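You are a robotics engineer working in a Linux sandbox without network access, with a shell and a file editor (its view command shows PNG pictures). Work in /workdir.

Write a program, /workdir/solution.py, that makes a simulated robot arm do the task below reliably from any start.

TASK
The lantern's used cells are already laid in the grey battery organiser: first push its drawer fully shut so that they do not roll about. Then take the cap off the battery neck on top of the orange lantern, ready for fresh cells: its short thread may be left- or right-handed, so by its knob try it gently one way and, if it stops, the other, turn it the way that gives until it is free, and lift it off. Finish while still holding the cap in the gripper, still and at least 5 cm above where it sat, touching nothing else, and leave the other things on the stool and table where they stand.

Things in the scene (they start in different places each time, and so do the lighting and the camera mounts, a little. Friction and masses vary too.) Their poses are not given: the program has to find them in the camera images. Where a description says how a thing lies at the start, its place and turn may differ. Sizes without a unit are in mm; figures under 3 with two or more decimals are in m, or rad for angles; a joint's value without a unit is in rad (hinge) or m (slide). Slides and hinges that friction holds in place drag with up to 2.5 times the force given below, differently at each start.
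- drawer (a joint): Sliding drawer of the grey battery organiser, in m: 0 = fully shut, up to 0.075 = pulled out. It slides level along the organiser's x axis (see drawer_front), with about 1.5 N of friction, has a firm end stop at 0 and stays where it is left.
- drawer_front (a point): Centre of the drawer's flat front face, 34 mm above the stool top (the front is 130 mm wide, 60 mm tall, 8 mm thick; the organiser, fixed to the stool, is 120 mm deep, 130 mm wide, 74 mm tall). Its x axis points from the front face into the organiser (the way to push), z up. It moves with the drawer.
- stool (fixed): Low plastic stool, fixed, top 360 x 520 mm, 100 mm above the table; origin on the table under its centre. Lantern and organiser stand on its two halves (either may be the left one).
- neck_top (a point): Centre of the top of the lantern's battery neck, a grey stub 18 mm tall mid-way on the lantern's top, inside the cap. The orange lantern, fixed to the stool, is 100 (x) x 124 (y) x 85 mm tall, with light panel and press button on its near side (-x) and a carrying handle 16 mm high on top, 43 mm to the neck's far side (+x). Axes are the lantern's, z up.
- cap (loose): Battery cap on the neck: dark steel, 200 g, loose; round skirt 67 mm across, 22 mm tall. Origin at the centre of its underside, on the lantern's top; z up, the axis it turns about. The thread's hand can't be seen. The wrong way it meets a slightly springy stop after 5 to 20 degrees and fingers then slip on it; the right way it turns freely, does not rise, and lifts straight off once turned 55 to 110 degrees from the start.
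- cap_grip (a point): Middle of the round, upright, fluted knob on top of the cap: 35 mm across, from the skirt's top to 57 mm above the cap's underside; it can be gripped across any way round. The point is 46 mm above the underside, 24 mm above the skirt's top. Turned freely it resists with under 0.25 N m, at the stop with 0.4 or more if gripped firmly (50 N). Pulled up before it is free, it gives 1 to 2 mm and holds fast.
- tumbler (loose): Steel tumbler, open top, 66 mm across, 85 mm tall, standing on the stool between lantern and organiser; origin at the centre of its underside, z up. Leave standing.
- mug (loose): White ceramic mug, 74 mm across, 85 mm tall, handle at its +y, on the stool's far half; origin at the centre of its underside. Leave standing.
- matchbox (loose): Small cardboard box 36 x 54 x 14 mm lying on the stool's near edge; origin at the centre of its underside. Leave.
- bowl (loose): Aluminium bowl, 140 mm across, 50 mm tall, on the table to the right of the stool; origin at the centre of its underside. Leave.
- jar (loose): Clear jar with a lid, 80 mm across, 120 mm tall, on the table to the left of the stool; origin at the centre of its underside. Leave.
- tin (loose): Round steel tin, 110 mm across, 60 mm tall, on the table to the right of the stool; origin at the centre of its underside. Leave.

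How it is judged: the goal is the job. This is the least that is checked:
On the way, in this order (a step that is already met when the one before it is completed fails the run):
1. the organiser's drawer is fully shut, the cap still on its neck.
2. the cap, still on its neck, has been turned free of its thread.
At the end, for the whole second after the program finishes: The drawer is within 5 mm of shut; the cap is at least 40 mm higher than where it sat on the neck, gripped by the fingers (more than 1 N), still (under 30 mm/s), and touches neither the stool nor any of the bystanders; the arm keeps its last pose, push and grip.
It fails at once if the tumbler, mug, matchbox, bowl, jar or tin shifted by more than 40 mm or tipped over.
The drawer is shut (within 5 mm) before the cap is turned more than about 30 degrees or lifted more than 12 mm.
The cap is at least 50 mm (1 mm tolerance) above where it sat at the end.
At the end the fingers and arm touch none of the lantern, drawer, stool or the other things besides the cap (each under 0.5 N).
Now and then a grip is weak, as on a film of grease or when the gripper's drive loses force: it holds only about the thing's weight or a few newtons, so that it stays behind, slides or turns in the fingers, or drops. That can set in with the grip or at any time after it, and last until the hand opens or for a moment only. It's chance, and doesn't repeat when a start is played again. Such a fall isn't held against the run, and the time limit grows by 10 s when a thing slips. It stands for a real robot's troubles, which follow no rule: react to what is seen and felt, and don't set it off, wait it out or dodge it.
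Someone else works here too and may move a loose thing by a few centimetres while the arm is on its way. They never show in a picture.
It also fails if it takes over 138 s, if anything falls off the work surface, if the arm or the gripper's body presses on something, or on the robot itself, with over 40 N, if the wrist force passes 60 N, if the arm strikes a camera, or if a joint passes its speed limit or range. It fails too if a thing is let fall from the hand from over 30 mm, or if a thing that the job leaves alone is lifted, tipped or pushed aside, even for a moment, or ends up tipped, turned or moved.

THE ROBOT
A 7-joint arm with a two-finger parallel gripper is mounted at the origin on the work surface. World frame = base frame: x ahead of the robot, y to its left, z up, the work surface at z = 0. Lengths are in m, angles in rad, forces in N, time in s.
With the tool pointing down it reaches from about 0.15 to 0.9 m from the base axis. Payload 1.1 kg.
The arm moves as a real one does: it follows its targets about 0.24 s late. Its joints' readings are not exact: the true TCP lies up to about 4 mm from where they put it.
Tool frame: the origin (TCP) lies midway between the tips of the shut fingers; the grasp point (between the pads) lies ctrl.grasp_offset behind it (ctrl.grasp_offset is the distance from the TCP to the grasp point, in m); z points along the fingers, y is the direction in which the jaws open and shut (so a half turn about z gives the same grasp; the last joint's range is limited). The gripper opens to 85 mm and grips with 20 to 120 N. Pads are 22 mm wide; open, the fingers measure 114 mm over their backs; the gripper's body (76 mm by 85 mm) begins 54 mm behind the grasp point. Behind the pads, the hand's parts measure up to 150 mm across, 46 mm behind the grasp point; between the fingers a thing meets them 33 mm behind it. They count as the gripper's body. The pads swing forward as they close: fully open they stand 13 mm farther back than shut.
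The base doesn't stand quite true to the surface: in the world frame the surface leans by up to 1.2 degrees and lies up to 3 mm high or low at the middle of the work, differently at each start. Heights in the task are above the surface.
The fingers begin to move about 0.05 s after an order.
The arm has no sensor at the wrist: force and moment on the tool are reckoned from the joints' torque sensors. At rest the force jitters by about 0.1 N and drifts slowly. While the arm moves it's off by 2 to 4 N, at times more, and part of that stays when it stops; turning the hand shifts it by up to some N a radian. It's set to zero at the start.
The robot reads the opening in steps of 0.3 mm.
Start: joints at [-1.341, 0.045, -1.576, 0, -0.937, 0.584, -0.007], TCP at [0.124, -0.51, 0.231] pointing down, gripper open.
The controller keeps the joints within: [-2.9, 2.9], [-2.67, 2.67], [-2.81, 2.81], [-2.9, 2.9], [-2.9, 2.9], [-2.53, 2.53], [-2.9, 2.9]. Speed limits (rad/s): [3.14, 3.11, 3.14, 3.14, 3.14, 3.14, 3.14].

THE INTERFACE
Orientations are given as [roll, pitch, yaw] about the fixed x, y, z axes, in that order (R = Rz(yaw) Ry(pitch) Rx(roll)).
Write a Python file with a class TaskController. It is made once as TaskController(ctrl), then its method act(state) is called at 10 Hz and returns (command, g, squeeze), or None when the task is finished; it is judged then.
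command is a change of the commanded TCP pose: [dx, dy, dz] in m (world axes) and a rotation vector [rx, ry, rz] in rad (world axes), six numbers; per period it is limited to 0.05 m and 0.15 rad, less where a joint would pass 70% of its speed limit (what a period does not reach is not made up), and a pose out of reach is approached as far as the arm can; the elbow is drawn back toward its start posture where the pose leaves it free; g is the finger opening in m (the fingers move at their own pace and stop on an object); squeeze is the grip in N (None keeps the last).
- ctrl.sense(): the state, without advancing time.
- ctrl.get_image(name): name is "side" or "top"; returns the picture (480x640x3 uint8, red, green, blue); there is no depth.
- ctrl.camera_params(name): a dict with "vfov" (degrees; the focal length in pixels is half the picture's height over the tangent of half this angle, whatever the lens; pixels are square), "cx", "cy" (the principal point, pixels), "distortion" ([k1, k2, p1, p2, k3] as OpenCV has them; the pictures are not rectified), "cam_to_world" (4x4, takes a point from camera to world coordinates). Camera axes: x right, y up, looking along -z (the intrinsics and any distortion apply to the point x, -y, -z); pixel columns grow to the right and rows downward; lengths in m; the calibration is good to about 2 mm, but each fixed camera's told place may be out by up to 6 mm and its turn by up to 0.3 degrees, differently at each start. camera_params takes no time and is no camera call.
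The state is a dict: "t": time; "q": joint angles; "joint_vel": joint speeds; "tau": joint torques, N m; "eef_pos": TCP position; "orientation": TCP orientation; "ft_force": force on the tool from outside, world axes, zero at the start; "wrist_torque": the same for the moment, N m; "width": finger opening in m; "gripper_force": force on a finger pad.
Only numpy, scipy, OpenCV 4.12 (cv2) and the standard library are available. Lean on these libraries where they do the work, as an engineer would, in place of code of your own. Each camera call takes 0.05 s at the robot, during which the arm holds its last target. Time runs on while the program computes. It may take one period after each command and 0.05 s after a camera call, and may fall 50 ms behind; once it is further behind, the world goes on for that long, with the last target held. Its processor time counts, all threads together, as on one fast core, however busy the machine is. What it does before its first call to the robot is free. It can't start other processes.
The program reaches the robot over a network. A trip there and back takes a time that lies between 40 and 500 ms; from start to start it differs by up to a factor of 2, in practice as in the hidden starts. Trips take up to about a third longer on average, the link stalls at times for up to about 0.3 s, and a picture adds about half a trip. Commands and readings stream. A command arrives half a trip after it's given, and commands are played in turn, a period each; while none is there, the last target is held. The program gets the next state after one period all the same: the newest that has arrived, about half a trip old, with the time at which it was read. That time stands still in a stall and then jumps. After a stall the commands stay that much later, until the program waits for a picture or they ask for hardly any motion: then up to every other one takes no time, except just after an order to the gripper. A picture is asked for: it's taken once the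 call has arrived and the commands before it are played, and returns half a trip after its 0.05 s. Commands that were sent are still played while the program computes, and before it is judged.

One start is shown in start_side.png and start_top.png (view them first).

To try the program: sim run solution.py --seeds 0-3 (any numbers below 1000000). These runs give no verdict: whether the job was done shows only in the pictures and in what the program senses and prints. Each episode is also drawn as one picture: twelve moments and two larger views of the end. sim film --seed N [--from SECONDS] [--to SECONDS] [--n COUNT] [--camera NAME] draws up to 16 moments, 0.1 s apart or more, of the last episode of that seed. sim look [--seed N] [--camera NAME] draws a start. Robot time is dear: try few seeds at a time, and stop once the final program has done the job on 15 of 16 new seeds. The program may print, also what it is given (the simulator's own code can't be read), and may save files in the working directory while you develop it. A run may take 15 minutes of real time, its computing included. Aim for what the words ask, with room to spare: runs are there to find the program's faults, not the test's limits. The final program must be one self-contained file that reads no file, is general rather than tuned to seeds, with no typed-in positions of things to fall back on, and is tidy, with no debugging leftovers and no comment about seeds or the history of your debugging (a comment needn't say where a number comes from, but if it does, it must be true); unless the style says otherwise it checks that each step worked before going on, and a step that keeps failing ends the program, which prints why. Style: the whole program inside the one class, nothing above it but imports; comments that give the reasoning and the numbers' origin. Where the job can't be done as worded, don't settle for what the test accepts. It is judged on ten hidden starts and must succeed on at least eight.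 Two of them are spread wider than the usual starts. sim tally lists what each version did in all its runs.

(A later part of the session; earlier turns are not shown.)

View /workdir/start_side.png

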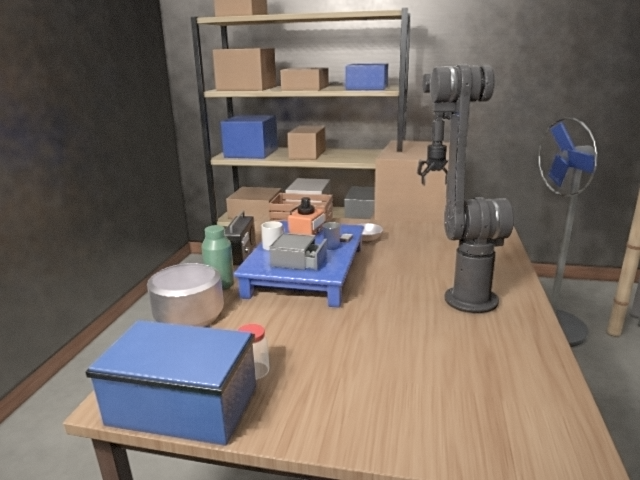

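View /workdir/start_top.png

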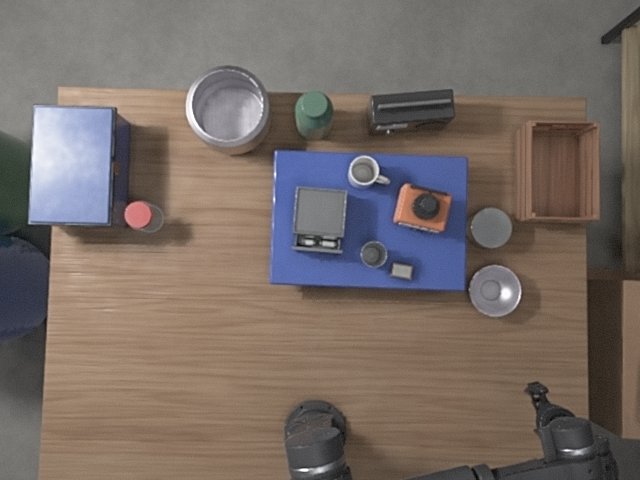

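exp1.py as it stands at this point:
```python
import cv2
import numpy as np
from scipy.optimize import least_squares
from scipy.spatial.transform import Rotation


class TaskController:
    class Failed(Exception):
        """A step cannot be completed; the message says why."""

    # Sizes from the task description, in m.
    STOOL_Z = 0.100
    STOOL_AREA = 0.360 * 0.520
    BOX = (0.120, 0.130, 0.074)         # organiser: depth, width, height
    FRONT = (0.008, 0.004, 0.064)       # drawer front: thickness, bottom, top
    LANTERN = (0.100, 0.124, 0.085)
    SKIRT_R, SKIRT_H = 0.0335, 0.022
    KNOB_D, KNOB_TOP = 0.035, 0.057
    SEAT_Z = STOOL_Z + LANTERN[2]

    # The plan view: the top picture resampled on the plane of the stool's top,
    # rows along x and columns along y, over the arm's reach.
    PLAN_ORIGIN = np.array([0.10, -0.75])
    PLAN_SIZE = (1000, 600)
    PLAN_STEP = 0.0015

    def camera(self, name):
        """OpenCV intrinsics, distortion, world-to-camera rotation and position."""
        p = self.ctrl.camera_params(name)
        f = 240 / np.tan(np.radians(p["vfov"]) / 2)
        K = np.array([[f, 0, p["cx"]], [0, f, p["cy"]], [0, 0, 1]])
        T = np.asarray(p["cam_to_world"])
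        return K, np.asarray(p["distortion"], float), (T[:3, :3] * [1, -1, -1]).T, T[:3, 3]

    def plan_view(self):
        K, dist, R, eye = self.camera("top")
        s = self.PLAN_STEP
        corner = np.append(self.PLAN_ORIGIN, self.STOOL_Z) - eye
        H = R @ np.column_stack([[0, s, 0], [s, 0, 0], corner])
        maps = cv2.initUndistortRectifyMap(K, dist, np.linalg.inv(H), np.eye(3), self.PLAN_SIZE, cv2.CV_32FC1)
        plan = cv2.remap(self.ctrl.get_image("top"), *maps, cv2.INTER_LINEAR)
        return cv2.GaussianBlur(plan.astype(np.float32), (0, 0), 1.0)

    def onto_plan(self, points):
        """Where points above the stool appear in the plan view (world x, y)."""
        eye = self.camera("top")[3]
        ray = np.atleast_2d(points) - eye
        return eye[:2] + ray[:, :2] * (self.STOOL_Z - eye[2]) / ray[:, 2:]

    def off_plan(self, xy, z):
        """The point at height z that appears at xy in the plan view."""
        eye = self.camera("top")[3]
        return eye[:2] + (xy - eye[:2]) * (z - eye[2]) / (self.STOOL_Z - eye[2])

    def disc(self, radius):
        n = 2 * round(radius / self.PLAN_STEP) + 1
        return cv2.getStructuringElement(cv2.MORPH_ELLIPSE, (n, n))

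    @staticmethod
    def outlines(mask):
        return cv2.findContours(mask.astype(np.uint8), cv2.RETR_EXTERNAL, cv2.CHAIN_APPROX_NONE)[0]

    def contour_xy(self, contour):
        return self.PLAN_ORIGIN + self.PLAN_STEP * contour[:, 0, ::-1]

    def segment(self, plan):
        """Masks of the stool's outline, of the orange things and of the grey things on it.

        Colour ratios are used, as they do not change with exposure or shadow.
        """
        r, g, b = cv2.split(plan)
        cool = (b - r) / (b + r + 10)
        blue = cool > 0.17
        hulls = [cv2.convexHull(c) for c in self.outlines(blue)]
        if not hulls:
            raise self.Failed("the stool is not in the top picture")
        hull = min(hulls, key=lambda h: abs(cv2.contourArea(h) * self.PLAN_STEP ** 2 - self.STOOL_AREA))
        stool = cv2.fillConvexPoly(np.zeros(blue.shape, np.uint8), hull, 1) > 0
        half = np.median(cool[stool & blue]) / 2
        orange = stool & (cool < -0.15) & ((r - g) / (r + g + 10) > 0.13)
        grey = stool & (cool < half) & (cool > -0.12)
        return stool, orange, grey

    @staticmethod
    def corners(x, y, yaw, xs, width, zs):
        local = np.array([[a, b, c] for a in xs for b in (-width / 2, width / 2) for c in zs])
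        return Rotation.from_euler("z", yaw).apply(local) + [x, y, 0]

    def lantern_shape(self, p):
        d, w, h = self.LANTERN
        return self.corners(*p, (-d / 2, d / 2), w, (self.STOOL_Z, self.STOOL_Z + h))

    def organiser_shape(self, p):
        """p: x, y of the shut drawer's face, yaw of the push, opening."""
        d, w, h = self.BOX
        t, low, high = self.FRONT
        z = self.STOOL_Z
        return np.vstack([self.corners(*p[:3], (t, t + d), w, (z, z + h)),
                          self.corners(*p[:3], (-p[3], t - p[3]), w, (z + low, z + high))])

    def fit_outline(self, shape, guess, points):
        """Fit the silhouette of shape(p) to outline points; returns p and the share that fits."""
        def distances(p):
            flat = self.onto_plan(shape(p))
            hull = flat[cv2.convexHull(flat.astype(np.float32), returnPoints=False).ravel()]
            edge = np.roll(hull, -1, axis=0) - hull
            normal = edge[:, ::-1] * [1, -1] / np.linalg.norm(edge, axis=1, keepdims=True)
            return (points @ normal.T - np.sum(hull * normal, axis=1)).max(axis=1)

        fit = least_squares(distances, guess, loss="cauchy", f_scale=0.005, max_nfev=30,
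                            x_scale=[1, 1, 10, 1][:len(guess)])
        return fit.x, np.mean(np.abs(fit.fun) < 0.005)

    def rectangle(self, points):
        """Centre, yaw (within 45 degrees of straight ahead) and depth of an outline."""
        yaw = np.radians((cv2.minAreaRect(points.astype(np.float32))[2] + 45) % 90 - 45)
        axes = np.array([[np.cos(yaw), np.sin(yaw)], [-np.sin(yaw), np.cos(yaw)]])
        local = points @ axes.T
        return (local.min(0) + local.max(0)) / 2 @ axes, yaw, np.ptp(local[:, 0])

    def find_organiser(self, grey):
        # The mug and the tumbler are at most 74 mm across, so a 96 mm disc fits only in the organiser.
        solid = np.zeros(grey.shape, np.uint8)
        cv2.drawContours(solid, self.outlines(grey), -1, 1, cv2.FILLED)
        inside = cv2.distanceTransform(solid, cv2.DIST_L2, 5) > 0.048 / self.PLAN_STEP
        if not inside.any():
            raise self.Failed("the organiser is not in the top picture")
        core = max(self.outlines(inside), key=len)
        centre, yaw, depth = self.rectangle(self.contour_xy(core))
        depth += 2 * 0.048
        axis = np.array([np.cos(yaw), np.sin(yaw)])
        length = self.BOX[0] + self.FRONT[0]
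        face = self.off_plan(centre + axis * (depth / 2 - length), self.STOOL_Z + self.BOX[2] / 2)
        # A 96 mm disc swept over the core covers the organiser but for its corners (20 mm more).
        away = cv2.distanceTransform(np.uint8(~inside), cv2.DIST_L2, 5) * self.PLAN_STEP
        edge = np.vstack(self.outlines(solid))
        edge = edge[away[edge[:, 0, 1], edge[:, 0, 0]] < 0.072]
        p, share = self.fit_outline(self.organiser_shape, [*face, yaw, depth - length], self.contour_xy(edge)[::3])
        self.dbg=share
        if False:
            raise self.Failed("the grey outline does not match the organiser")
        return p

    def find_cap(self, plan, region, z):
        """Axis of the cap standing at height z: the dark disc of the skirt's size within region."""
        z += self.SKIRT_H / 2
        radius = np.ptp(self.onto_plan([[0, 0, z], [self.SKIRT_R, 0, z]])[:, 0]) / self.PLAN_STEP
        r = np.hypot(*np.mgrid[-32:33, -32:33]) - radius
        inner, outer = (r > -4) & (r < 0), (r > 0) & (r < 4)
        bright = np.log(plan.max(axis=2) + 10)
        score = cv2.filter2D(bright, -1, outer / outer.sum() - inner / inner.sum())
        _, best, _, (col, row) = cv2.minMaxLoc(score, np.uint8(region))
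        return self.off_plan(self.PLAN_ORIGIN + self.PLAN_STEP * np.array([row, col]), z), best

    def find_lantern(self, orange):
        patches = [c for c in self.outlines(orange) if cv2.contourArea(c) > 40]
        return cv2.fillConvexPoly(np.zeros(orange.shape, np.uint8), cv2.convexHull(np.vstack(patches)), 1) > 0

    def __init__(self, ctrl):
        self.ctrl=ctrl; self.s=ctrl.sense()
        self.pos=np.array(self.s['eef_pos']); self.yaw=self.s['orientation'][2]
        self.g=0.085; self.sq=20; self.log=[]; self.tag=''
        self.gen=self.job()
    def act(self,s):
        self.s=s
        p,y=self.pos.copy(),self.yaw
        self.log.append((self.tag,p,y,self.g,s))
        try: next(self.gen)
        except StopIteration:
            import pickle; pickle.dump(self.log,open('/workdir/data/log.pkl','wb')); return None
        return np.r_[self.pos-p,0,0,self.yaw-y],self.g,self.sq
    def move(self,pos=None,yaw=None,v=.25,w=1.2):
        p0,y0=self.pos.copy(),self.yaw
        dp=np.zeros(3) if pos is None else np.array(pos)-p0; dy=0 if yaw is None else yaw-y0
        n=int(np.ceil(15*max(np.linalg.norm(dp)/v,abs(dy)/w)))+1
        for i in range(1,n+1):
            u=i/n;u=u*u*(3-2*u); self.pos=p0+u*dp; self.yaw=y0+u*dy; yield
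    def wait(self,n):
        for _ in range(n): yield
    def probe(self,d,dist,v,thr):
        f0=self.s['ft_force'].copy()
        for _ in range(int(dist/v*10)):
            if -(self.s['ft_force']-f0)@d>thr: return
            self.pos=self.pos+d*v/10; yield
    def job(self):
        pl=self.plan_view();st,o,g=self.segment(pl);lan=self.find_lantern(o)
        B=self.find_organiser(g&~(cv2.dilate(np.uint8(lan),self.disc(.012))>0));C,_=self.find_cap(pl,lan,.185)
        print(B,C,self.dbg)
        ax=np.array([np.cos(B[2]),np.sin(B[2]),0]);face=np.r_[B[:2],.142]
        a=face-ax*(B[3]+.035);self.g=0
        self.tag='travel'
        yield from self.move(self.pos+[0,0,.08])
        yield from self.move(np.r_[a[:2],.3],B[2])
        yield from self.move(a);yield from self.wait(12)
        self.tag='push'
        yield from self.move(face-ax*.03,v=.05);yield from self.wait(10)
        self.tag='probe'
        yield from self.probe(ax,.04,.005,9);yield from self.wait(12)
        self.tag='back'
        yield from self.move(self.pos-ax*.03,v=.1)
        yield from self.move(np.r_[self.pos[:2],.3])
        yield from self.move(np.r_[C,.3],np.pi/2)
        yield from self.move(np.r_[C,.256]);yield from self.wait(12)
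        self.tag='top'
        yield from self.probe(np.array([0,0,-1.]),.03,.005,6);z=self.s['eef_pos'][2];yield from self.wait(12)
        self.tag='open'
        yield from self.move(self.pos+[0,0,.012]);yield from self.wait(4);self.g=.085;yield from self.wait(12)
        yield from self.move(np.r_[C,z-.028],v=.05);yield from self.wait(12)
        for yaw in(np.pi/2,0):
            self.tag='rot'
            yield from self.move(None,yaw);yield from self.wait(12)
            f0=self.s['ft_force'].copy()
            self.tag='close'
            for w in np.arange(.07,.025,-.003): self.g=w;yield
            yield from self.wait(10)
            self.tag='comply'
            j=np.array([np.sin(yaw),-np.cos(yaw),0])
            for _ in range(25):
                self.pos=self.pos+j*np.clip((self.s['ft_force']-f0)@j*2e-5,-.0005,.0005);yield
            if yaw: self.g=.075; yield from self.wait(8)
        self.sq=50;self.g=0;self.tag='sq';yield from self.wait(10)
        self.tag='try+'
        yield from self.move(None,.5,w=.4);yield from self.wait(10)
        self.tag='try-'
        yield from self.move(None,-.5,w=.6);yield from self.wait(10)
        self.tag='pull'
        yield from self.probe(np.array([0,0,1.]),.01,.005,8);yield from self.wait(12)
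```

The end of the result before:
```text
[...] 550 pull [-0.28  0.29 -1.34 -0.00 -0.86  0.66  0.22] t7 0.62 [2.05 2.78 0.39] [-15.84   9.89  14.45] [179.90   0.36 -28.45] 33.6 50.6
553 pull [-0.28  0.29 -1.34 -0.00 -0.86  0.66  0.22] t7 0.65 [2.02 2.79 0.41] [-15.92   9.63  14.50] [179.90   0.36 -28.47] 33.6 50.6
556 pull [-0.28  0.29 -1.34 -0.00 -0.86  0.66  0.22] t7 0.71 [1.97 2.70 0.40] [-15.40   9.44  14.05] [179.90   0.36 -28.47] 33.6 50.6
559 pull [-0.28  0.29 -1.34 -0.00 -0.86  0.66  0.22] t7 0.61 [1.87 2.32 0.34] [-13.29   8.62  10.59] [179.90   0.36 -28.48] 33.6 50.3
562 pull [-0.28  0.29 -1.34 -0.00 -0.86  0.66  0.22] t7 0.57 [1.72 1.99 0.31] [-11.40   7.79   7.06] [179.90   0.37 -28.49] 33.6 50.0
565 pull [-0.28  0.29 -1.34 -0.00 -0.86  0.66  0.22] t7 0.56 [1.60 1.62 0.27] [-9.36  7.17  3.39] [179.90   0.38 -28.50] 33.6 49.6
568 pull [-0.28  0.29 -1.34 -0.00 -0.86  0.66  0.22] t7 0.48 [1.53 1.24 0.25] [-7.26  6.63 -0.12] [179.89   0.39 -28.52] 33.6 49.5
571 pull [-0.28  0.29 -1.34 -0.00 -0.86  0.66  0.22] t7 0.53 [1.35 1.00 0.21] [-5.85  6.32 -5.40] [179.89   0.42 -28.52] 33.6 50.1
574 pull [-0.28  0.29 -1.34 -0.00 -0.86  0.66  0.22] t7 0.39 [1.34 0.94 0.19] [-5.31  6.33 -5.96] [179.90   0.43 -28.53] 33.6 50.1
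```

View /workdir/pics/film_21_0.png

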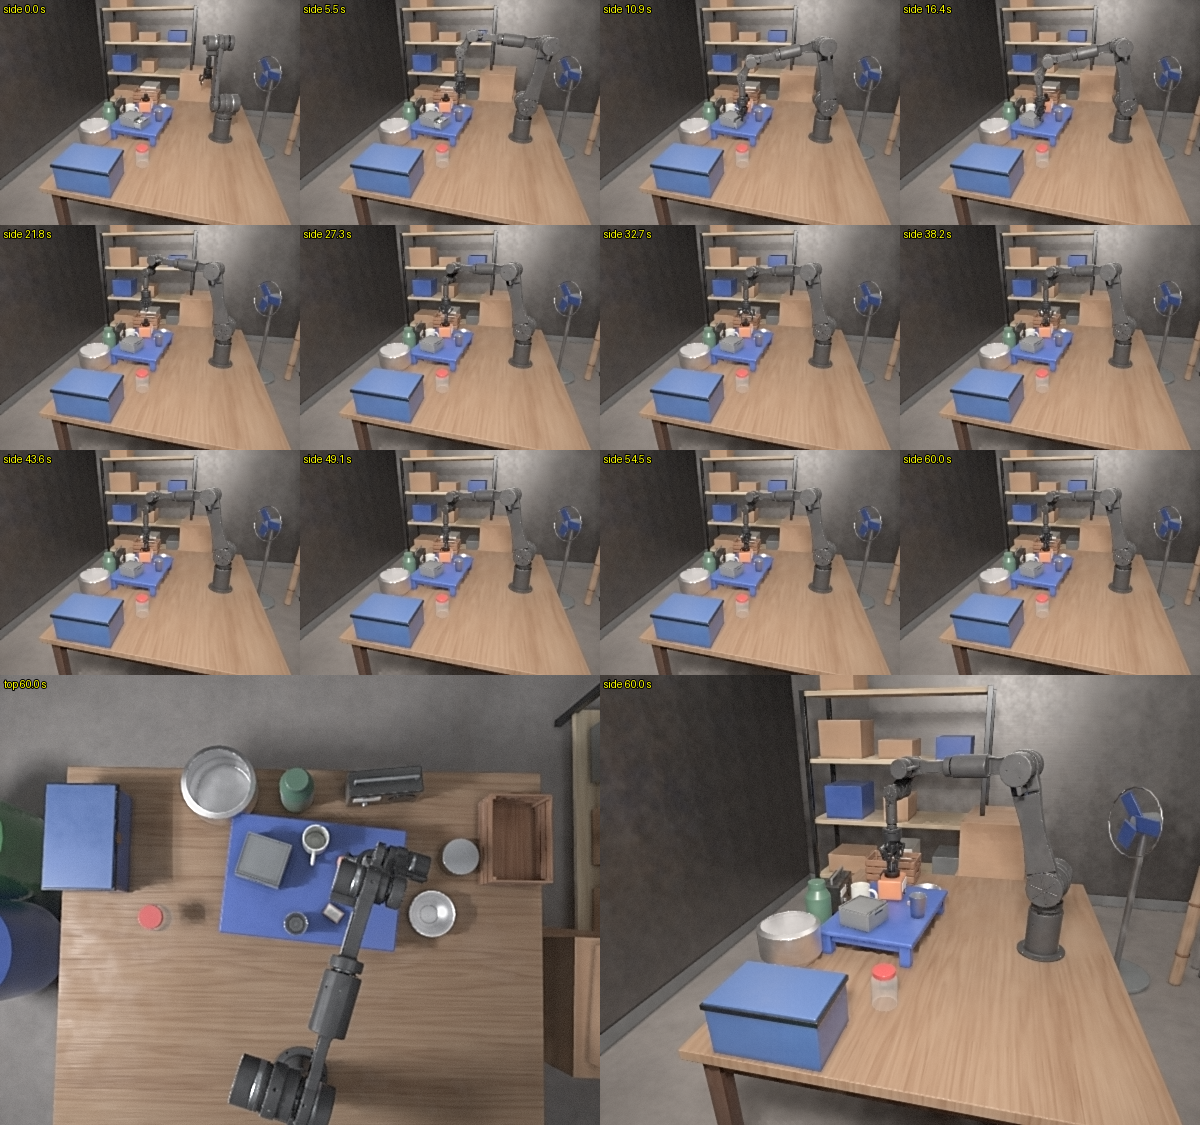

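```bash
cd /workdir; python3 - <<'E'
s=open('exp1.py').read()
i=s.index("        for yaw in(np.pi/2,0):")
s=s[:i]+'''        for yaw,off in((np.pi/2,(0,0)),(np.pi/2,(0,0)),(np.pi/2,(.005,0)),(np.pi/2,(.011,0)),(np.pi/2,(-.004,0)),(np.pi/2,(.005,0)),(0,(.005,0)),(0,(.005,.008)),(0,(.005,.002))):
            self.tag='rot'
            yield from self.move(np.r_[C+off,z-.026],yaw);yield from self.wait(10)
            self.tag='close'
            for w in np.arange(.06,.028,-.002): self.g=w;yield
            yield from self.wait(8)
            self.tag='op'
            if off!=(.005,.002): self.g=.064; yield from self.wait(6)
        self.sq=50;self.g=0;self.tag='sq';yield from self.wait(10)
        self.tag='try-'
        yield from self.move(None,-2.4,w=.8);yield from self.wait(10)
        self.tag='pull'
        yield from self.probe(np.array([0,0,1.]),.015,.005,25);yield from self.wait(12)
        yield from self.move(self.pos+[0,0,.06],v=.05);yield from self.wait(15)
        im=self.ctrl.get_image('side');cv2.imwrite('/workdir/data/held.png',im[...,::-1])
        self.tag='drop';self.g=.04
        yield from self.wait(25)
'''
open('exp2.py','w').write(s)
E
sim run exp2.py --seeds 0; python3 - <<'E'
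import pickle,numpy as np
np.set_printoptions(precision=1,suppress=True,linewidth=220,floatmode='fixed')
L=pickle.load(open('/workdir/data/log.pkl','rb'))
prev=''
for i,(tag,p,y,g,s) in enumerate(L):
    if i<320: continue
    if tag=='close' and prev!='close': f0=s['ft_force'];e0=s['eef_pos'];print('---',p*1e3,y)
    prev=tag
    if (tag=='close' and s['width']<.059 and s['width']!=L[i-1][4]['width']) or (tag=='op' and L[i-1][0]=='close') or (tag in('sq','try-','pull','drop') and i%3==0):
        print(i,tag,'z%.1f'%(p[2]*1e3),'%.0f'%np.degrees(s['orientation'][2]),(s['eef_pos']-e0)*1e3,s['ft_force']-f0,'M%.2f t%.2f w%.1f %.1f'%(s['wrist_torque'][2],s['tau'][6],s['width']*1e3,s['gripper_force']))
E
```

```text
seed 0: ran (90.59 s, 0.07 s of it while the program computed)
  peaks (forces smoothed over 0.04 s; joint_speed as a share of its limit): {'wrist_N': 25.69, 'joint_speed': 0.43}
  printed:
    [ 0.57861876  0.13044485 -0.30633645  0.05375437] [ 0.60404186 -0.17041618] 0.8175182481751825
seed 0 drawn, picture: /workdir/pics/film_22_0.png
1 run
--- [ 604.0 -170.4  215.4] 1.5707963267948966
338 close z215.4 90 [ 0.1 -0.0  0.9] [-0.1 -0.2  0.2] M0.63 t0.37 w55.9 0.0
339 close z215.4 90 [ 0.1 -0.0  0.9] [-0.2 -0.3  0.3] M0.64 t0.45 w54.0 0.0
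340 close z215.4 90 [ 0.1 -0.0  0.9] [-0.2 -0.3  0.5] M0.64 t0.40 w52.0 0.0
341 close z215.4 90 [ 0.1 -0.0  0.9] [-0.2 -0.1  0.6] M0.63 t0.42 w50.0 0.0
342 close z215.4 90 [ 0.1 -0.0  0.9] [-0.2 -0.1  0.5] M0.64 t0.46 w48.0 0.0
343 close z215.4 90 [ 0.1 -0.0  0.9] [-0.2 -0.1  0.6] M0.64 t0.49 w46.1 0.0
344 close z215.4 90 [ 0.0 -0.0  1.1] [ 0.3 -0.0  0.1] M0.63 t0.41 w44.1 0.0
345 close z215.4 90 [ 0.0 -0.0  1.4] [ 0.1  0.4 -0.8] M0.61 t0.41 w42.1 0.3
346 close z215.4 90 [ 0.0 -0.0  1.5] [-0.7  0.5 -1.0] M0.61 t0.41 w40.1 0.0
347 close z215.4 90 [ 0.0 -0.0  1.6] [-0.9 -0.1 -0.8] M0.64 t0.49 w38.2 0.0
348 close z215.4 90 [0.4 0.0 1.9] [ 3.2 -1.0 -1.2] M0.64 t0.49 w36.2 1.5
349 close z215.4 90 [0.9 0.1 2.2] [ 3.3 -0.6 -2.9] M0.62 t0.45 w34.2 17.6
355 op z215.4 90 [0.9 0.1 2.2] [ 3.6 -0.8 -2.7] M0.65 t0.50 w34.2 20.8
--- [ 604.0 -170.4  215.4] 1.5707963267948966
378 close z215.4 90 [-0.0  0.0 -0.0] [ 0.6  0.1 -0.0] M0.70 t0.53 w58.2 0.0
379 close z215.4 90 [-0.0  0.0 -0.0] [ 0.6  0.1 -0.2] M0.71 t0.55 w56.3 0.0
380 close z215.4 90 [-0.0  0.0 -0.0] [ 0.7  0.3 -0.1] M0.71 t0.51 w54.0 0.0
381 close z215.4 90 [-0.0  0.0 -0.0] [ 0.5  0.4 -0.3] M0.70 t0.44 w52.0 0.0
382 close z215.4 90 [-0.0  0.0 -0.0] [ 0.8  0.3 -0.2] M0.70 t0.51 w50.0 0.0
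383 close z215.4 90 [-0.0  0.0 -0.0] [ 0.6  0.3 -0.4] M0.71 t0.48 w48.0 0.0
384 close z215.4 90 [-0.0  0.0 -0.0] [ 0.8  0.6 -0.4] M0.69 t0.46 w46.1 0.0
385 close z215.4 90 [-0.0  0.0 -0.0] [ 0.7  0.6 -0.3] M0.69 t0.44 w44.1 0.0
386 close z215.4 90 [-0.0  0.0  0.0] [ 0.6  0.9 -0.3] M0.68 t0.53 w42.1 0.0
387 close z215.4 90 [-0.0  0.0 -0.0] [ 0.5  0.8 -0.3] M0.68 t0.56 w40.1 0.0
388 close z215.4 90 [-0.0  0.0 -0.0] [ 0.6  0.9 -0.3] M0.67 t0.48 w38.2 0.0
389 close z215.4 90 [ 0.6 -0.1  0.2] [6.5 1.8 3.9] M0.68 t0.46 w36.2 3.2
390 close z215.4 90 [ 1.2 -0.2  0.3] [7.2 4.0 7.2] M0.58 t0.36 w34.5 14.7
391 close z215.4 90 [ 1.2 -0.3  0.4] [6.8 3.7 8.4] M0.57 t0.42 w34.2 19.2
396 op z215.4 90 [ 1.2 -0.3  0.4] [6.9 3.9 8.4] M0.55 t0.38 w34.2 19.2
--- [ 609.0 -170.4  215.4] 1.5707963267948966
420 close z215.4 90 [0.5 0.4 0.1] [ 0.1 -0.8 -0.8] M0.66 t0.92 w57.9 0.0
421 close z215.4 90 [0.5 0.4 0.1] [ 0.3 -0.6 -0.9] M0.65 t0.86 w55.9 0.0
422 close z215.4 90 [0.5 0.4 0.1] [ 0.4 -0.7 -0.8] M0.64 t0.92 w54.0 0.0
423 close z215.4 90 [0.5 0.4 0.1] [ 0.5 -0.6 -0.6] M0.64 t0.87 w52.0 0.0
424 close z215.4 90 [0.5 0.4 0.1] [ 0.4 -0.6 -0.6] M0.65 t0.88 w50.0 0.0
425 close z215.4 90 [0.5 0.4 0.1] [ 0.3 -0.6 -0.7] M0.65 t0.88 w48.0 0.0
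426 close z215.4 90 [0.5 0.4 0.1] [ 0.5 -0.7 -0.6] M0.65 t0.86 w46.1 0.0
427 close z215.4 90 [0.7 0.4 0.1] [ 0.5 -0.3 -0.4] M0.63 t0.87 w44.1 0.0
428 close z215.4 90 [0.6 0.4 0.1] [-0.4 -0.1 -0.2] M0.63 t0.87 w42.1 0.3
429 close z215.4 90 [0.5 0.4 0.1] [-0.1 -0.2 -0.6] M0.62 t0.84 w40.1 0.0
430 close z215.4 90 [0.5 0.4 0.2] [-0.4 -0.2 -0.6] M0.62 t0.84 w38.2 0.0
431 close z215.4 90 [0.4 0.4 0.2] [-0.5 -0.2 -0.3] M0.64 t0.87 w36.2 0.0
432 close z215.4 90 [0.4 0.4 0.3] [-3.3  0.8  3.4] M0.62 t0.89 w34.5 17.6
433 close z215.4 90 [0.4 0.4 0.3] [-2.9  0.4  1.8] M0.63 t0.88 w34.2 20.1
438 op z215.4 90 [0.4 0.4 0.3] [-2.9  0.3  1.6] M0.64 t0.87 w34.2 20.1
--- [ 615.0 -170.4  215.4] 1.5707963267948966
462 close z215.4 90 [ 0.1  0.0 -0.0] [-0.0 -0.3  0.0] M0.60 t0.85 w57.9 0.0
463 close z215.4 90 [ 0.1  0.0 -0.0] [ 0.2 -0.3  0.0] M0.60 t0.83 w55.9 0.0
464 close z215.4 90 [ 0.1  0.0 -0.0] [ 0.1 -0.3  0.1] M0.61 t0.84 w54.0 0.0
465 close z215.4 90 [ 0.1  0.0 -0.0] [ 0.0 -0.1 -0.2] M0.60 t0.91 w52.0 0.0
466 close z215.4 90 [ 0.1  0.0 -0.0] [ 0.1 -0.0  0.1] M0.60 t0.83 w50.0 0.0
467 close z215.4 90 [ 0.1  0.0 -0.0] [-0.0  0.1  0.2] M0.59 t0.82 w48.0 0.0
468 close z215.4 90 [-0.6  0.1  0.0] [-2.2 -1.0  2.0] M0.64 t0.84 w46.1 1.2
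469 close z215.4 90 [-1.4  0.1  0.1] [-4.8 -0.7  3.8] M0.65 t0.84 w44.1 2.7
470 close z215.4 90 [-2.3  0.1  0.2] [-6.9 -0.1  6.1] M0.63 t0.87 w42.1 4.5
471 close z215.4 90 [-3.3  0.2  0.2] [-9.0 -1.5  9.2] M0.70 t0.88 w40.1 5.5
472 close z215.4 90 [-4.3  0.2  0.2] [-12.5  -1.6  11.9] M0.73 t0.92 w38.2 6.6
473 close z215.4 90 [-5.2  0.2  0.3] [-13.0  -1.8  14.6] M0.73 t0.81 w36.2 7.7
474 close z215.4 90 [-5.9  0.2  0.5] [-14.0  -0.7  15.7] M0.70 t0.81 w34.5 18.3
480 op z215.4 90 [-5.9  0.2  0.5] [-14.0  -0.8  15.8] M0.71 t0.91 w34.5 18.3
--- [ 600.0 -170.4  215.4] 1.5707963267948966
504 close z215.4 90 [-0.3 -0.0  0.1] [-0.4 -0.0 -0.6] M0.57 t0.37 w57.9 0.0
505 close z215.4 90 [-0.3 -0.0  0.1] [-0.4 -0.1 -0.7] M0.58 t0.41 w55.9 0.0
506 close z215.4 90 [-0.3 -0.0  0.1] [-0.5 -0.1 -0.8] M0.58 t0.33 w54.6 0.0
507 close z215.4 90 [-0.3 -0.0  0.1] [-0.5  0.1 -0.7] M0.58 t0.34 w52.3 0.0
508 close z215.4 90 [-0.1 -0.1  0.1] [-0.2  0.2 -1.1] M0.56 t0.30 w50.3 0.0
509 close z215.4 90 [-0.0 -0.1  0.2] [ 2.0  0.7 -0.6] M0.54 t0.32 w49.4 0.6
510 close z215.4 90 [-0.1 -0.1  0.2] [-0.2  1.1  0.2] M0.51 t0.30 w46.4 0.0
511 close z215.4 90 [-0.0 -0.1  0.2] [0.4 0.1 1.2] M0.55 t0.29 w44.7 0.5
512 close z215.4 90 [ 0.8 -0.1  0.5] [5.8 0.3 4.7] M0.59 t0.33 w42.4 3.0
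513 close z215.4 90 [ 1.7 -0.1  0.7] [6.6 1.3 4.5] M0.55 t0.38 w40.5 3.7
514 close z215.4 90 [ 2.6 -0.1  1.0] [6.5 1.2 5.1] M0.60 t0.39 w38.5 4.4
515 close z215.4 90 [ 3.3 -0.1  1.2] [10.1  1.2  6.4] M0.58 t0.40 w36.8 6.5
516 close z215.4 90 [ 4.2 -0.1  1.5] [11.9  1.0  6.8] M0.60 t0.40 w34.9 7.3
517 close z215.4 90 [ 4.4 -0.1  1.6] [7.3 1.0 4.5] M0.60 t0.40 w34.2 19.6
522 op z215.4 90 [ 4.4 -0.1  1.6] [7.4 1.0 4.4] M0.60 t0.39 w34.2 19.6
--- [ 609.0 -170.4  215.4] 1.5707963267948966
546 close z215.4 90 [0.4 0.2 0.1] [-0.4 -0.0 -0.5] M0.58 t0.82 w58.6 0.0
547 close z215.4 90 [0.4 0.2 0.1] [-0.4  0.1 -0.5] M0.57 t0.81 w56.6 0.0
548 close z215.4 90 [0.4 0.2 0.1] [-0.3  0.3 -0.4] M0.57 t0.81 w54.6 0.0
549 close z215.4 90 [0.4 0.2 0.1] [-0.2  0.3 -0.5] M0.57 t0.87 w52.3 0.0
550 close z215.4 90 [0.5 0.2 0.1] [-0.2  0.2 -0.5] M0.57 t0.82 w50.7 0.0
551 close z215.4 90 [0.4 0.2 0.1] [-0.2  0.0 -0.3] M0.57 t0.79 w48.4 0.0
552 close z215.4 90 [0.4 0.2 0.1] [-0.2 -0.1 -0.4] M0.58 t0.85 w46.4 0.0
553 close z215.4 90 [0.4 0.2 0.1] [-0.2  0.0 -0.4] M0.57 t0.80 w44.4 0.0
554 close z215.4 90 [0.5 0.2 0.1] [-0.4 -0.2 -0.7] M0.59 t0.78 w42.8 0.0
555 close z215.4 90 [0.3 0.1 0.1] [-0.3 -0.3  0.0] M0.59 t0.82 w40.8 0.3
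556 close z215.4 90 [0.3 0.1 0.1] [-0.4 -1.2 -0.4] M0.63 t0.92 w38.8 0.3
557 close z215.4 90 [0.3 0.1 0.2] [ 0.2 -1.0 -1.3] M0.61 t0.85 w36.5 0.0
558 close z215.4 90 [0.3 0.0 0.2] [-1.0 -0.8  3.2] M0.63 t0.92 w34.5 10.9
559 close z215.4 90 [0.3 0.1 0.3] [-0.9 -0.6 -0.1] M0.62 t0.89 w34.2 20.1
564 op z215.4 90 [0.3 0.0 0.3] [-0.9 -0.5  0.6] M0.61 t0.84 w34.2 20.1
--- [ 609.0 -170.4  215.4] 0.0
607 close z215.4 0 [-0.0  0.0 -0.0] [ 0.5 -0.3 -0.1] M0.33 t0.57 w58.6 0.0
608 close z215.4 0 [-0.0 -0.0 -0.0] [ 0.5 -0.3  0.0] M0.34 t0.54 w56.6 0.0
609 close z215.4 0 [-0.0  0.0  0.0] [ 0.4 -0.2  0.1] M0.34 t0.58 w54.9 0.0
610 close z215.4 0 [-0.0  0.0 -0.0] [ 0.2 -0.1 -0.1] M0.34 t0.56 w52.3 0.0
611 close z215.4 0 [-0.0  0.0 -0.0] [ 0.2 -0.1 -0.2] M0.34 t0.55 w50.3 0.0
612 close z215.4 0 [-0.0  0.0 -0.0] [ 0.2 -0.2 -0.3] M0.35 t0.62 w50.0 0.0
613 close z215.4 0 [-0.0  0.0  0.0] [ 0.3  0.2 -0.3] M0.35 t0.60 w46.4 0.0
614 close z215.4 0 [-0.0  0.0  0.0] [ 0.5  0.3 -0.4] M0.34 t0.67 w44.7 0.0
615 close z215.4 0 [-0.0  0.0  0.0] [ 0.6  0.2 -0.2] M0.33 t0.57 w42.8 0.0
616 close z215.4 0 [0.0 0.1 0.0] [0.0 2.4 0.9] M0.35 t0.57 w40.8 0.7
617 close z215.4 0 [0.1 0.3 0.0] [-0.5  0.4  0.4] M0.37 t0.56 w38.5 0.2
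618 close z215.4 0 [ 0.1  0.4 -0.0] [-0.9  1.6  1.5] M0.38 t0.59 w36.8 0.9
619 close z215.4 0 [0.1 0.4 0.1] [-2.6  1.1  6.1] M0.37 t0.62 w34.5 11.0
620 close z215.4 0 [0.1 0.4 0.1] [-2.7  0.6  6.9] M0.41 t0.66 w34.2 19.5
625 op z215.4 0 [0.1 0.4 0.1] [-2.6  0.6  7.1] M0.42 t0.63 w34.2 19.5
--- [ 609.0 -162.4  215.4] 0.0
649 close z215.4 -0 [-0.1  0.2  0.3] [ 0.2  0.1 -0.6] M0.34 t0.49 w58.6 0.0
650 close z215.4 -0 [-0.1  0.2  0.3] [ 0.1  0.2 -0.5] M0.32 t0.58 w56.6 0.0
652 close z215.4 -0 [-0.1  0.2  0.3] [ 0.1 -0.1 -0.4] M0.34 t0.55 w53.0 0.0
653 close z215.4 -0 [-0.1  0.2  0.3] [ 0.1 -0.2 -0.4] M0.33 t0.56 w51.3 0.0
654 close z215.4 -0 [-0.1  0.1  0.3] [ 0.8 -0.9 -0.1] M0.30 t0.55 w50.0 0.2
655 close z215.4 -0 [-0.1  0.1  0.3] [ 0.9 -0.2 -0.7] M0.30 t0.58 w48.4 0.0
656 close z215.4 0 [-0.1 -0.0  0.3] [ 1.3 -0.2 -0.7] M0.27 t0.50 w46.1 0.0
657 close z215.4 0 [-0.1 -0.0  0.3] [ 1.5  0.2 -0.5] M0.28 t0.53 w44.1 0.0
658 close z215.4 0 [-0.2 -0.1  0.4] [ 1.3 -1.6  1.3] M0.29 t0.47 w42.8 0.3
659 close z215.4 0 [-0.2 -0.1  0.4] [0.6 0.5 0.7] M0.29 t0.55 w40.1 0.0
660 close z215.4 0 [-0.2 -0.1  0.3] [1.1 0.3 0.2] M0.29 t0.55 w38.2 0.3
661 close z215.4 0 [-0.2 -0.3  0.4] [ 0.9 -2.4  1.8] M0.27 t0.51 w36.2 1.2
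662 close z215.4 0 [-0.2 -0.7  0.6] [ 0.5 -2.1  5.1] M0.29 t0.55 w34.5 15.2
663 close z215.4 0 [-0.2 -0.8  0.7] [ 1.1 -1.7  1.0] M0.28 t0.56 w34.2 20.0
667 op z215.4 0 [-0.2 -0.8  0.7] [ 1.3 -1.5  0.9] M0.29 t0.52 w34.2 20.0
--- [ 609.0 -168.4  215.4] 0.0
691 close z215.4 0 [ 0.4 -0.0 -0.0] [ 0.0 -0.7 -1.4] M0.37 t0.11 w58.2 0.0
692 close z215.4 0 [ 0.4 -0.0 -0.0] [ 0.3 -0.7 -1.5] M0.36 t0.10 w56.3 0.0
693 close z215.4 0 [ 0.4 -0.0 -0.0] [ 0.5 -0.7 -1.4] M0.34 t0.06 w54.3 0.0
694 close z215.4 0 [ 0.5 -0.0 -0.0] [ 0.3 -0.6 -1.3] M0.36 t0.13 w52.0 0.0
695 close z215.4 0 [ 0.5 -0.0 -0.0] [ 0.4 -0.6 -1.4] M0.34 t0.12 w50.0 0.0
696 close z215.4 0 [ 0.5 -0.0 -0.0] [ 0.6 -0.6 -1.4] M0.34 t0.12 w48.7 0.0
697 close z215.4 -0 [ 0.5 -0.0 -0.0] [ 0.5 -0.9 -1.4] M0.34 t0.06 w46.1 0.0
698 close z215.4 0 [0.5 0.0 0.0] [ 0.6 -0.9 -0.9] M0.35 t0.15 w44.4 0.0
699 close z215.4 0 [0.5 0.1 0.0] [ 1.0  0.2 -0.6] M0.33 t0.07 w42.4 0.0
700 close z215.4 -0 [0.5 0.1 0.0] [ 0.9 -0.4 -0.1] M0.32 t0.08 w40.1 0.0
701 close z215.4 -0 [0.5 0.1 0.0] [ 0.7 -1.5 -0.1] M0.33 t0.11 w38.2 0.0
702 close z215.4 -0 [0.5 0.2 0.1] [0.8 0.1 0.8] M0.35 t0.16 w36.2 0.0
703 close z215.4 -0 [0.6 0.2 0.2] [-0.2 -1.6  2.5] M0.35 t0.08 w34.5 16.9
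704 close z215.4 -0 [0.6 0.2 0.2] [ 0.1 -1.6  1.0] M0.35 t0.09 w34.2 20.4
711 sq z215.4 -0 [0.6 0.2 0.2] [ 0.2 -1.5  0.9] M0.34 t0.06 w34.2 20.4
714 sq z215.4 -0 [0.6 0.2 0.2] [ 0.6 -1.9  0.9] M0.33 t0.10 w33.9 31.6
717 sq z215.4 -0 [0.6 0.2 0.2] [ 0.7 -1.8  0.9] M0.33 t0.10 w33.9 31.6
720 try- z215.4 -0 [0.6 0.2 0.2] [ 0.9 -1.8  0.7] M0.32 t0.05 w33.9 29.7
723 try- z215.4 -0 [0.6 0.2 0.2] [ 0.7 -1.9  0.6] M0.33 t0.09 w34.2 29.0
726 try- z215.4 -0 [0.6 0.2 0.2] [ 0.2 -1.2  0.7] M0.35 t0.63 w34.2 29.0
729 try- z215.4 -3 [0.6 0.2 0.2] [-0.9 -2.0  1.3] M0.37 t0.66 w34.2 29.0
732 try- z215.4 -8 [0.6 0.2 0.2] [1.1 0.3 1.5] M0.30 t0.62 w34.2 29.0
735 try- z215.4 -16 [0.6 0.2 0.2] [ 0.0 -0.7  2.2] M0.30 t0.61 w34.2 29.0
738 try- z215.4 -26 [0.6 0.2 0.2] [1.3 0.9 0.7] M0.24 t0.50 w34.2 29.0
741 try- z215.4 -37 [0.6 0.2 0.2] [3.0 1.6 0.5] M0.16 t0.46 w34.2 28.9
744 try- z215.4 -49 [0.6 0.2 0.2] [ 3.5  2.8 -0.4] M0.15 t0.45 w34.2 28.9
747 try- z215.4 -63 [0.6 0.2 0.2] [5.8 2.6 0.7] M0.07 t0.35 w34.2 28.8
750 try- z215.4 -76 [0.6 0.2 0.2] [7.3 1.9 0.8] M0.02 t0.30 w34.2 28.8
753 try- z215.4 -89 [0.6 0.1 0.2] [7.5 2.0 1.8] M0.10 t0.40 w34.2 28.8
756 try- z215.4 -102 [0.4 0.2 0.2] [7.2 2.9 0.6] M0.12 t0.39 w34.2 28.9
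759 try- z215.4 -112 [0.3 0.3 0.2] [ 8.7  2.0 -1.2] M0.07 t0.35 w34.2 28.8
762 try- z215.4 -122 [0.3 0.2 0.2] [ 9.1 -0.1 -1.5] M0.08 t0.40 w34.2 28.7
765 try- z215.4 -130 [0.3 0.3 0.2] [9.2 0.5 0.3] M0.08 t0.37 w34.2 28.7
768 try- z215.4 -135 [0.3 0.3 0.2] [10.8 -0.4  0.5] M0.12 t0.34 w34.2 28.7
771 try- z215.4 -137 [0.3 0.3 0.2] [10.8 -0.2 -0.9] M0.13 t0.41 w34.2 28.7
774 try- z215.4 -137 [0.4 0.3 0.2] [10.9 -0.2  0.3] M0.14 t0.36 w34.2 28.8
777 pull z216.9 -138 [0.5 0.2 0.2] [9.2 0.5 1.0] M0.12 t0.36 w34.2 28.8
780 pull z218.4 -138 [0.5 0.2 0.2] [8.4 0.7 0.8] M0.11 t0.41 w34.2 28.9
783 pull z219.9 -138 [0.5 0.2 0.2] [8.3 0.7 0.9] M0.11 t0.35 w34.2 28.9
786 pull z221.4 -138 [0.5 0.2 0.2] [9.8 0.9 0.4] M0.14 t0.37 w34.2 28.9
789 pull z222.9 -138 [ 0.7 -0.2  1.7] [11.8 -0.0 -2.5] M0.16 t0.41 w34.2 27.3
792 pull z224.4 -138 [ 0.7 -0.2  3.3] [11.9 -1.5 -1.4] M0.12 t0.29 w33.9 27.4
795 pull z225.9 -138 [ 0.7 -0.2  5.8] [11.7 -1.8 -3.0] M0.10 t0.16 w33.9 29.0
798 pull z227.4 -138 [ 0.6 -0.2  7.3] [11.9 -1.3 -3.0] M0.10 t0.18 w33.9 29.0
801 pull z228.9 -138 [ 0.6 -0.2  8.9] [12.6 -1.5 -3.4] M0.14 t0.12 w33.9 29.0
804 pull z230.4 -138 [ 0.6 -0.2 10.3] [11.8 -1.9 -3.2] M0.06 t0.01 w33.6 29.0
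807 pull z230.4 -138 [ 0.6 -0.2 11.9] [11.9 -1.8 -3.0] M0.08 t0.06 w33.6 29.0
810 pull z230.4 -138 [ 0.5 -0.2 13.4] [12.1 -0.5 -2.0] M0.11 t0.02 w33.6 29.0
813 pull z230.4 -138 [ 0.5 -0.2 14.8] [12.2 -0.5 -1.1] M0.12 t-0.06 w33.6 29.0
816 pull z230.4 -138 [ 0.5 -0.2 15.0] [12.0 -1.5 -1.2] M0.09 t-0.11 w33.6 29.0
819 pull z234.4 -138 [ 0.4 -0.2 15.0] [12.2 -1.4 -1.1] M0.09 t-0.16 w33.6 29.0
822 pull z244.6 -138 [ 0.4 -0.2 15.0] [12.4 -1.7 -1.2] M0.11 t-0.13 w33.6 29.0
825 pull z258.0 -138 [ 0.4 -0.2 16.9] [12.2 -2.4 -1.9] M0.08 t-0.14 w33.2 29.0
828 pull z272.0 -138 [-0.6  0.5 25.9] [6.8 2.6 7.0] M0.03 t-0.21 w25.7 6.5
831 pull z283.5 -138 [ 0.7  1.1 37.2] [12.2 -0.3 -1.6] M0.10 t-0.18 w0.0 0.0
834 pull z289.9 -138 [ 1.1  0.1 49.6] [12.9 -1.5 -0.7] M0.11 t-0.07 w0.0 0.0
837 pull z290.4 -138 [ 0.7 -0.1 63.4] [13.4 -1.0 -0.2] M0.16 t-0.12 w0.0 0.0
840 pull z290.4 -138 [ 0.6 -0.1 72.0] [11.6 -2.9 -0.2] M0.04 t-0.19 w0.0 0.0
843 pull z290.4 -138 [ 0.5 -0.1 74.6] [11.9 -3.0 -1.0] M0.04 t-0.25 w0.0 0.0
846 pull z290.4 -138 [ 0.3 -0.0 74.9] [12.4 -3.7 -1.0] M0.06 t-0.23 w0.0 0.0
849 pull z290.4 -138 [ 0.2 -0.0 75.0] [12.6 -3.6 -1.2] M0.07 t-0.20 w0.0 0.0
852 drop z290.4 -138 [ 0.6 -0.1 75.2] [13.0 -2.8 -1.6] M0.10 t-0.04 w0.0 0.0
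855 drop z290.4 -138 [ 0.6 -0.1 75.2] [12.8 -2.9 -1.6] M0.09 t-0.02 w0.0 0.0
858 drop z290.4 -138 [ 0.5 -0.1 75.2] [12.6 -2.6 -1.8] M0.09 t0.07 w39.8 0.0
861 drop z290.4 -138 [ 0.7 -0.2 75.3] [12.3 -2.5 -2.4] M0.08 t0.03 w40.1 0.0
864 drop z290.4 -138 [ 0.8 -0.2 75.3] [12.5 -2.5 -2.4] M0.08 t0.04 w40.1 0.0
867 drop z290.4 -138 [ 0.7 -0.1 75.5] [12.7 -2.7 -1.9] M0.09 t0.11 w40.1 0.0
870 drop z290.4 -138 [ 0.8 -0.2 75.6] [12.9 -2.3 -2.0] M0.11 t0.15 w40.1 0.0
873 drop z290.4 -138 [ 0.6 -0.1 75.4] [12.3 -2.1 -1.6] M0.09 t0.16 w40.1 0.0
```

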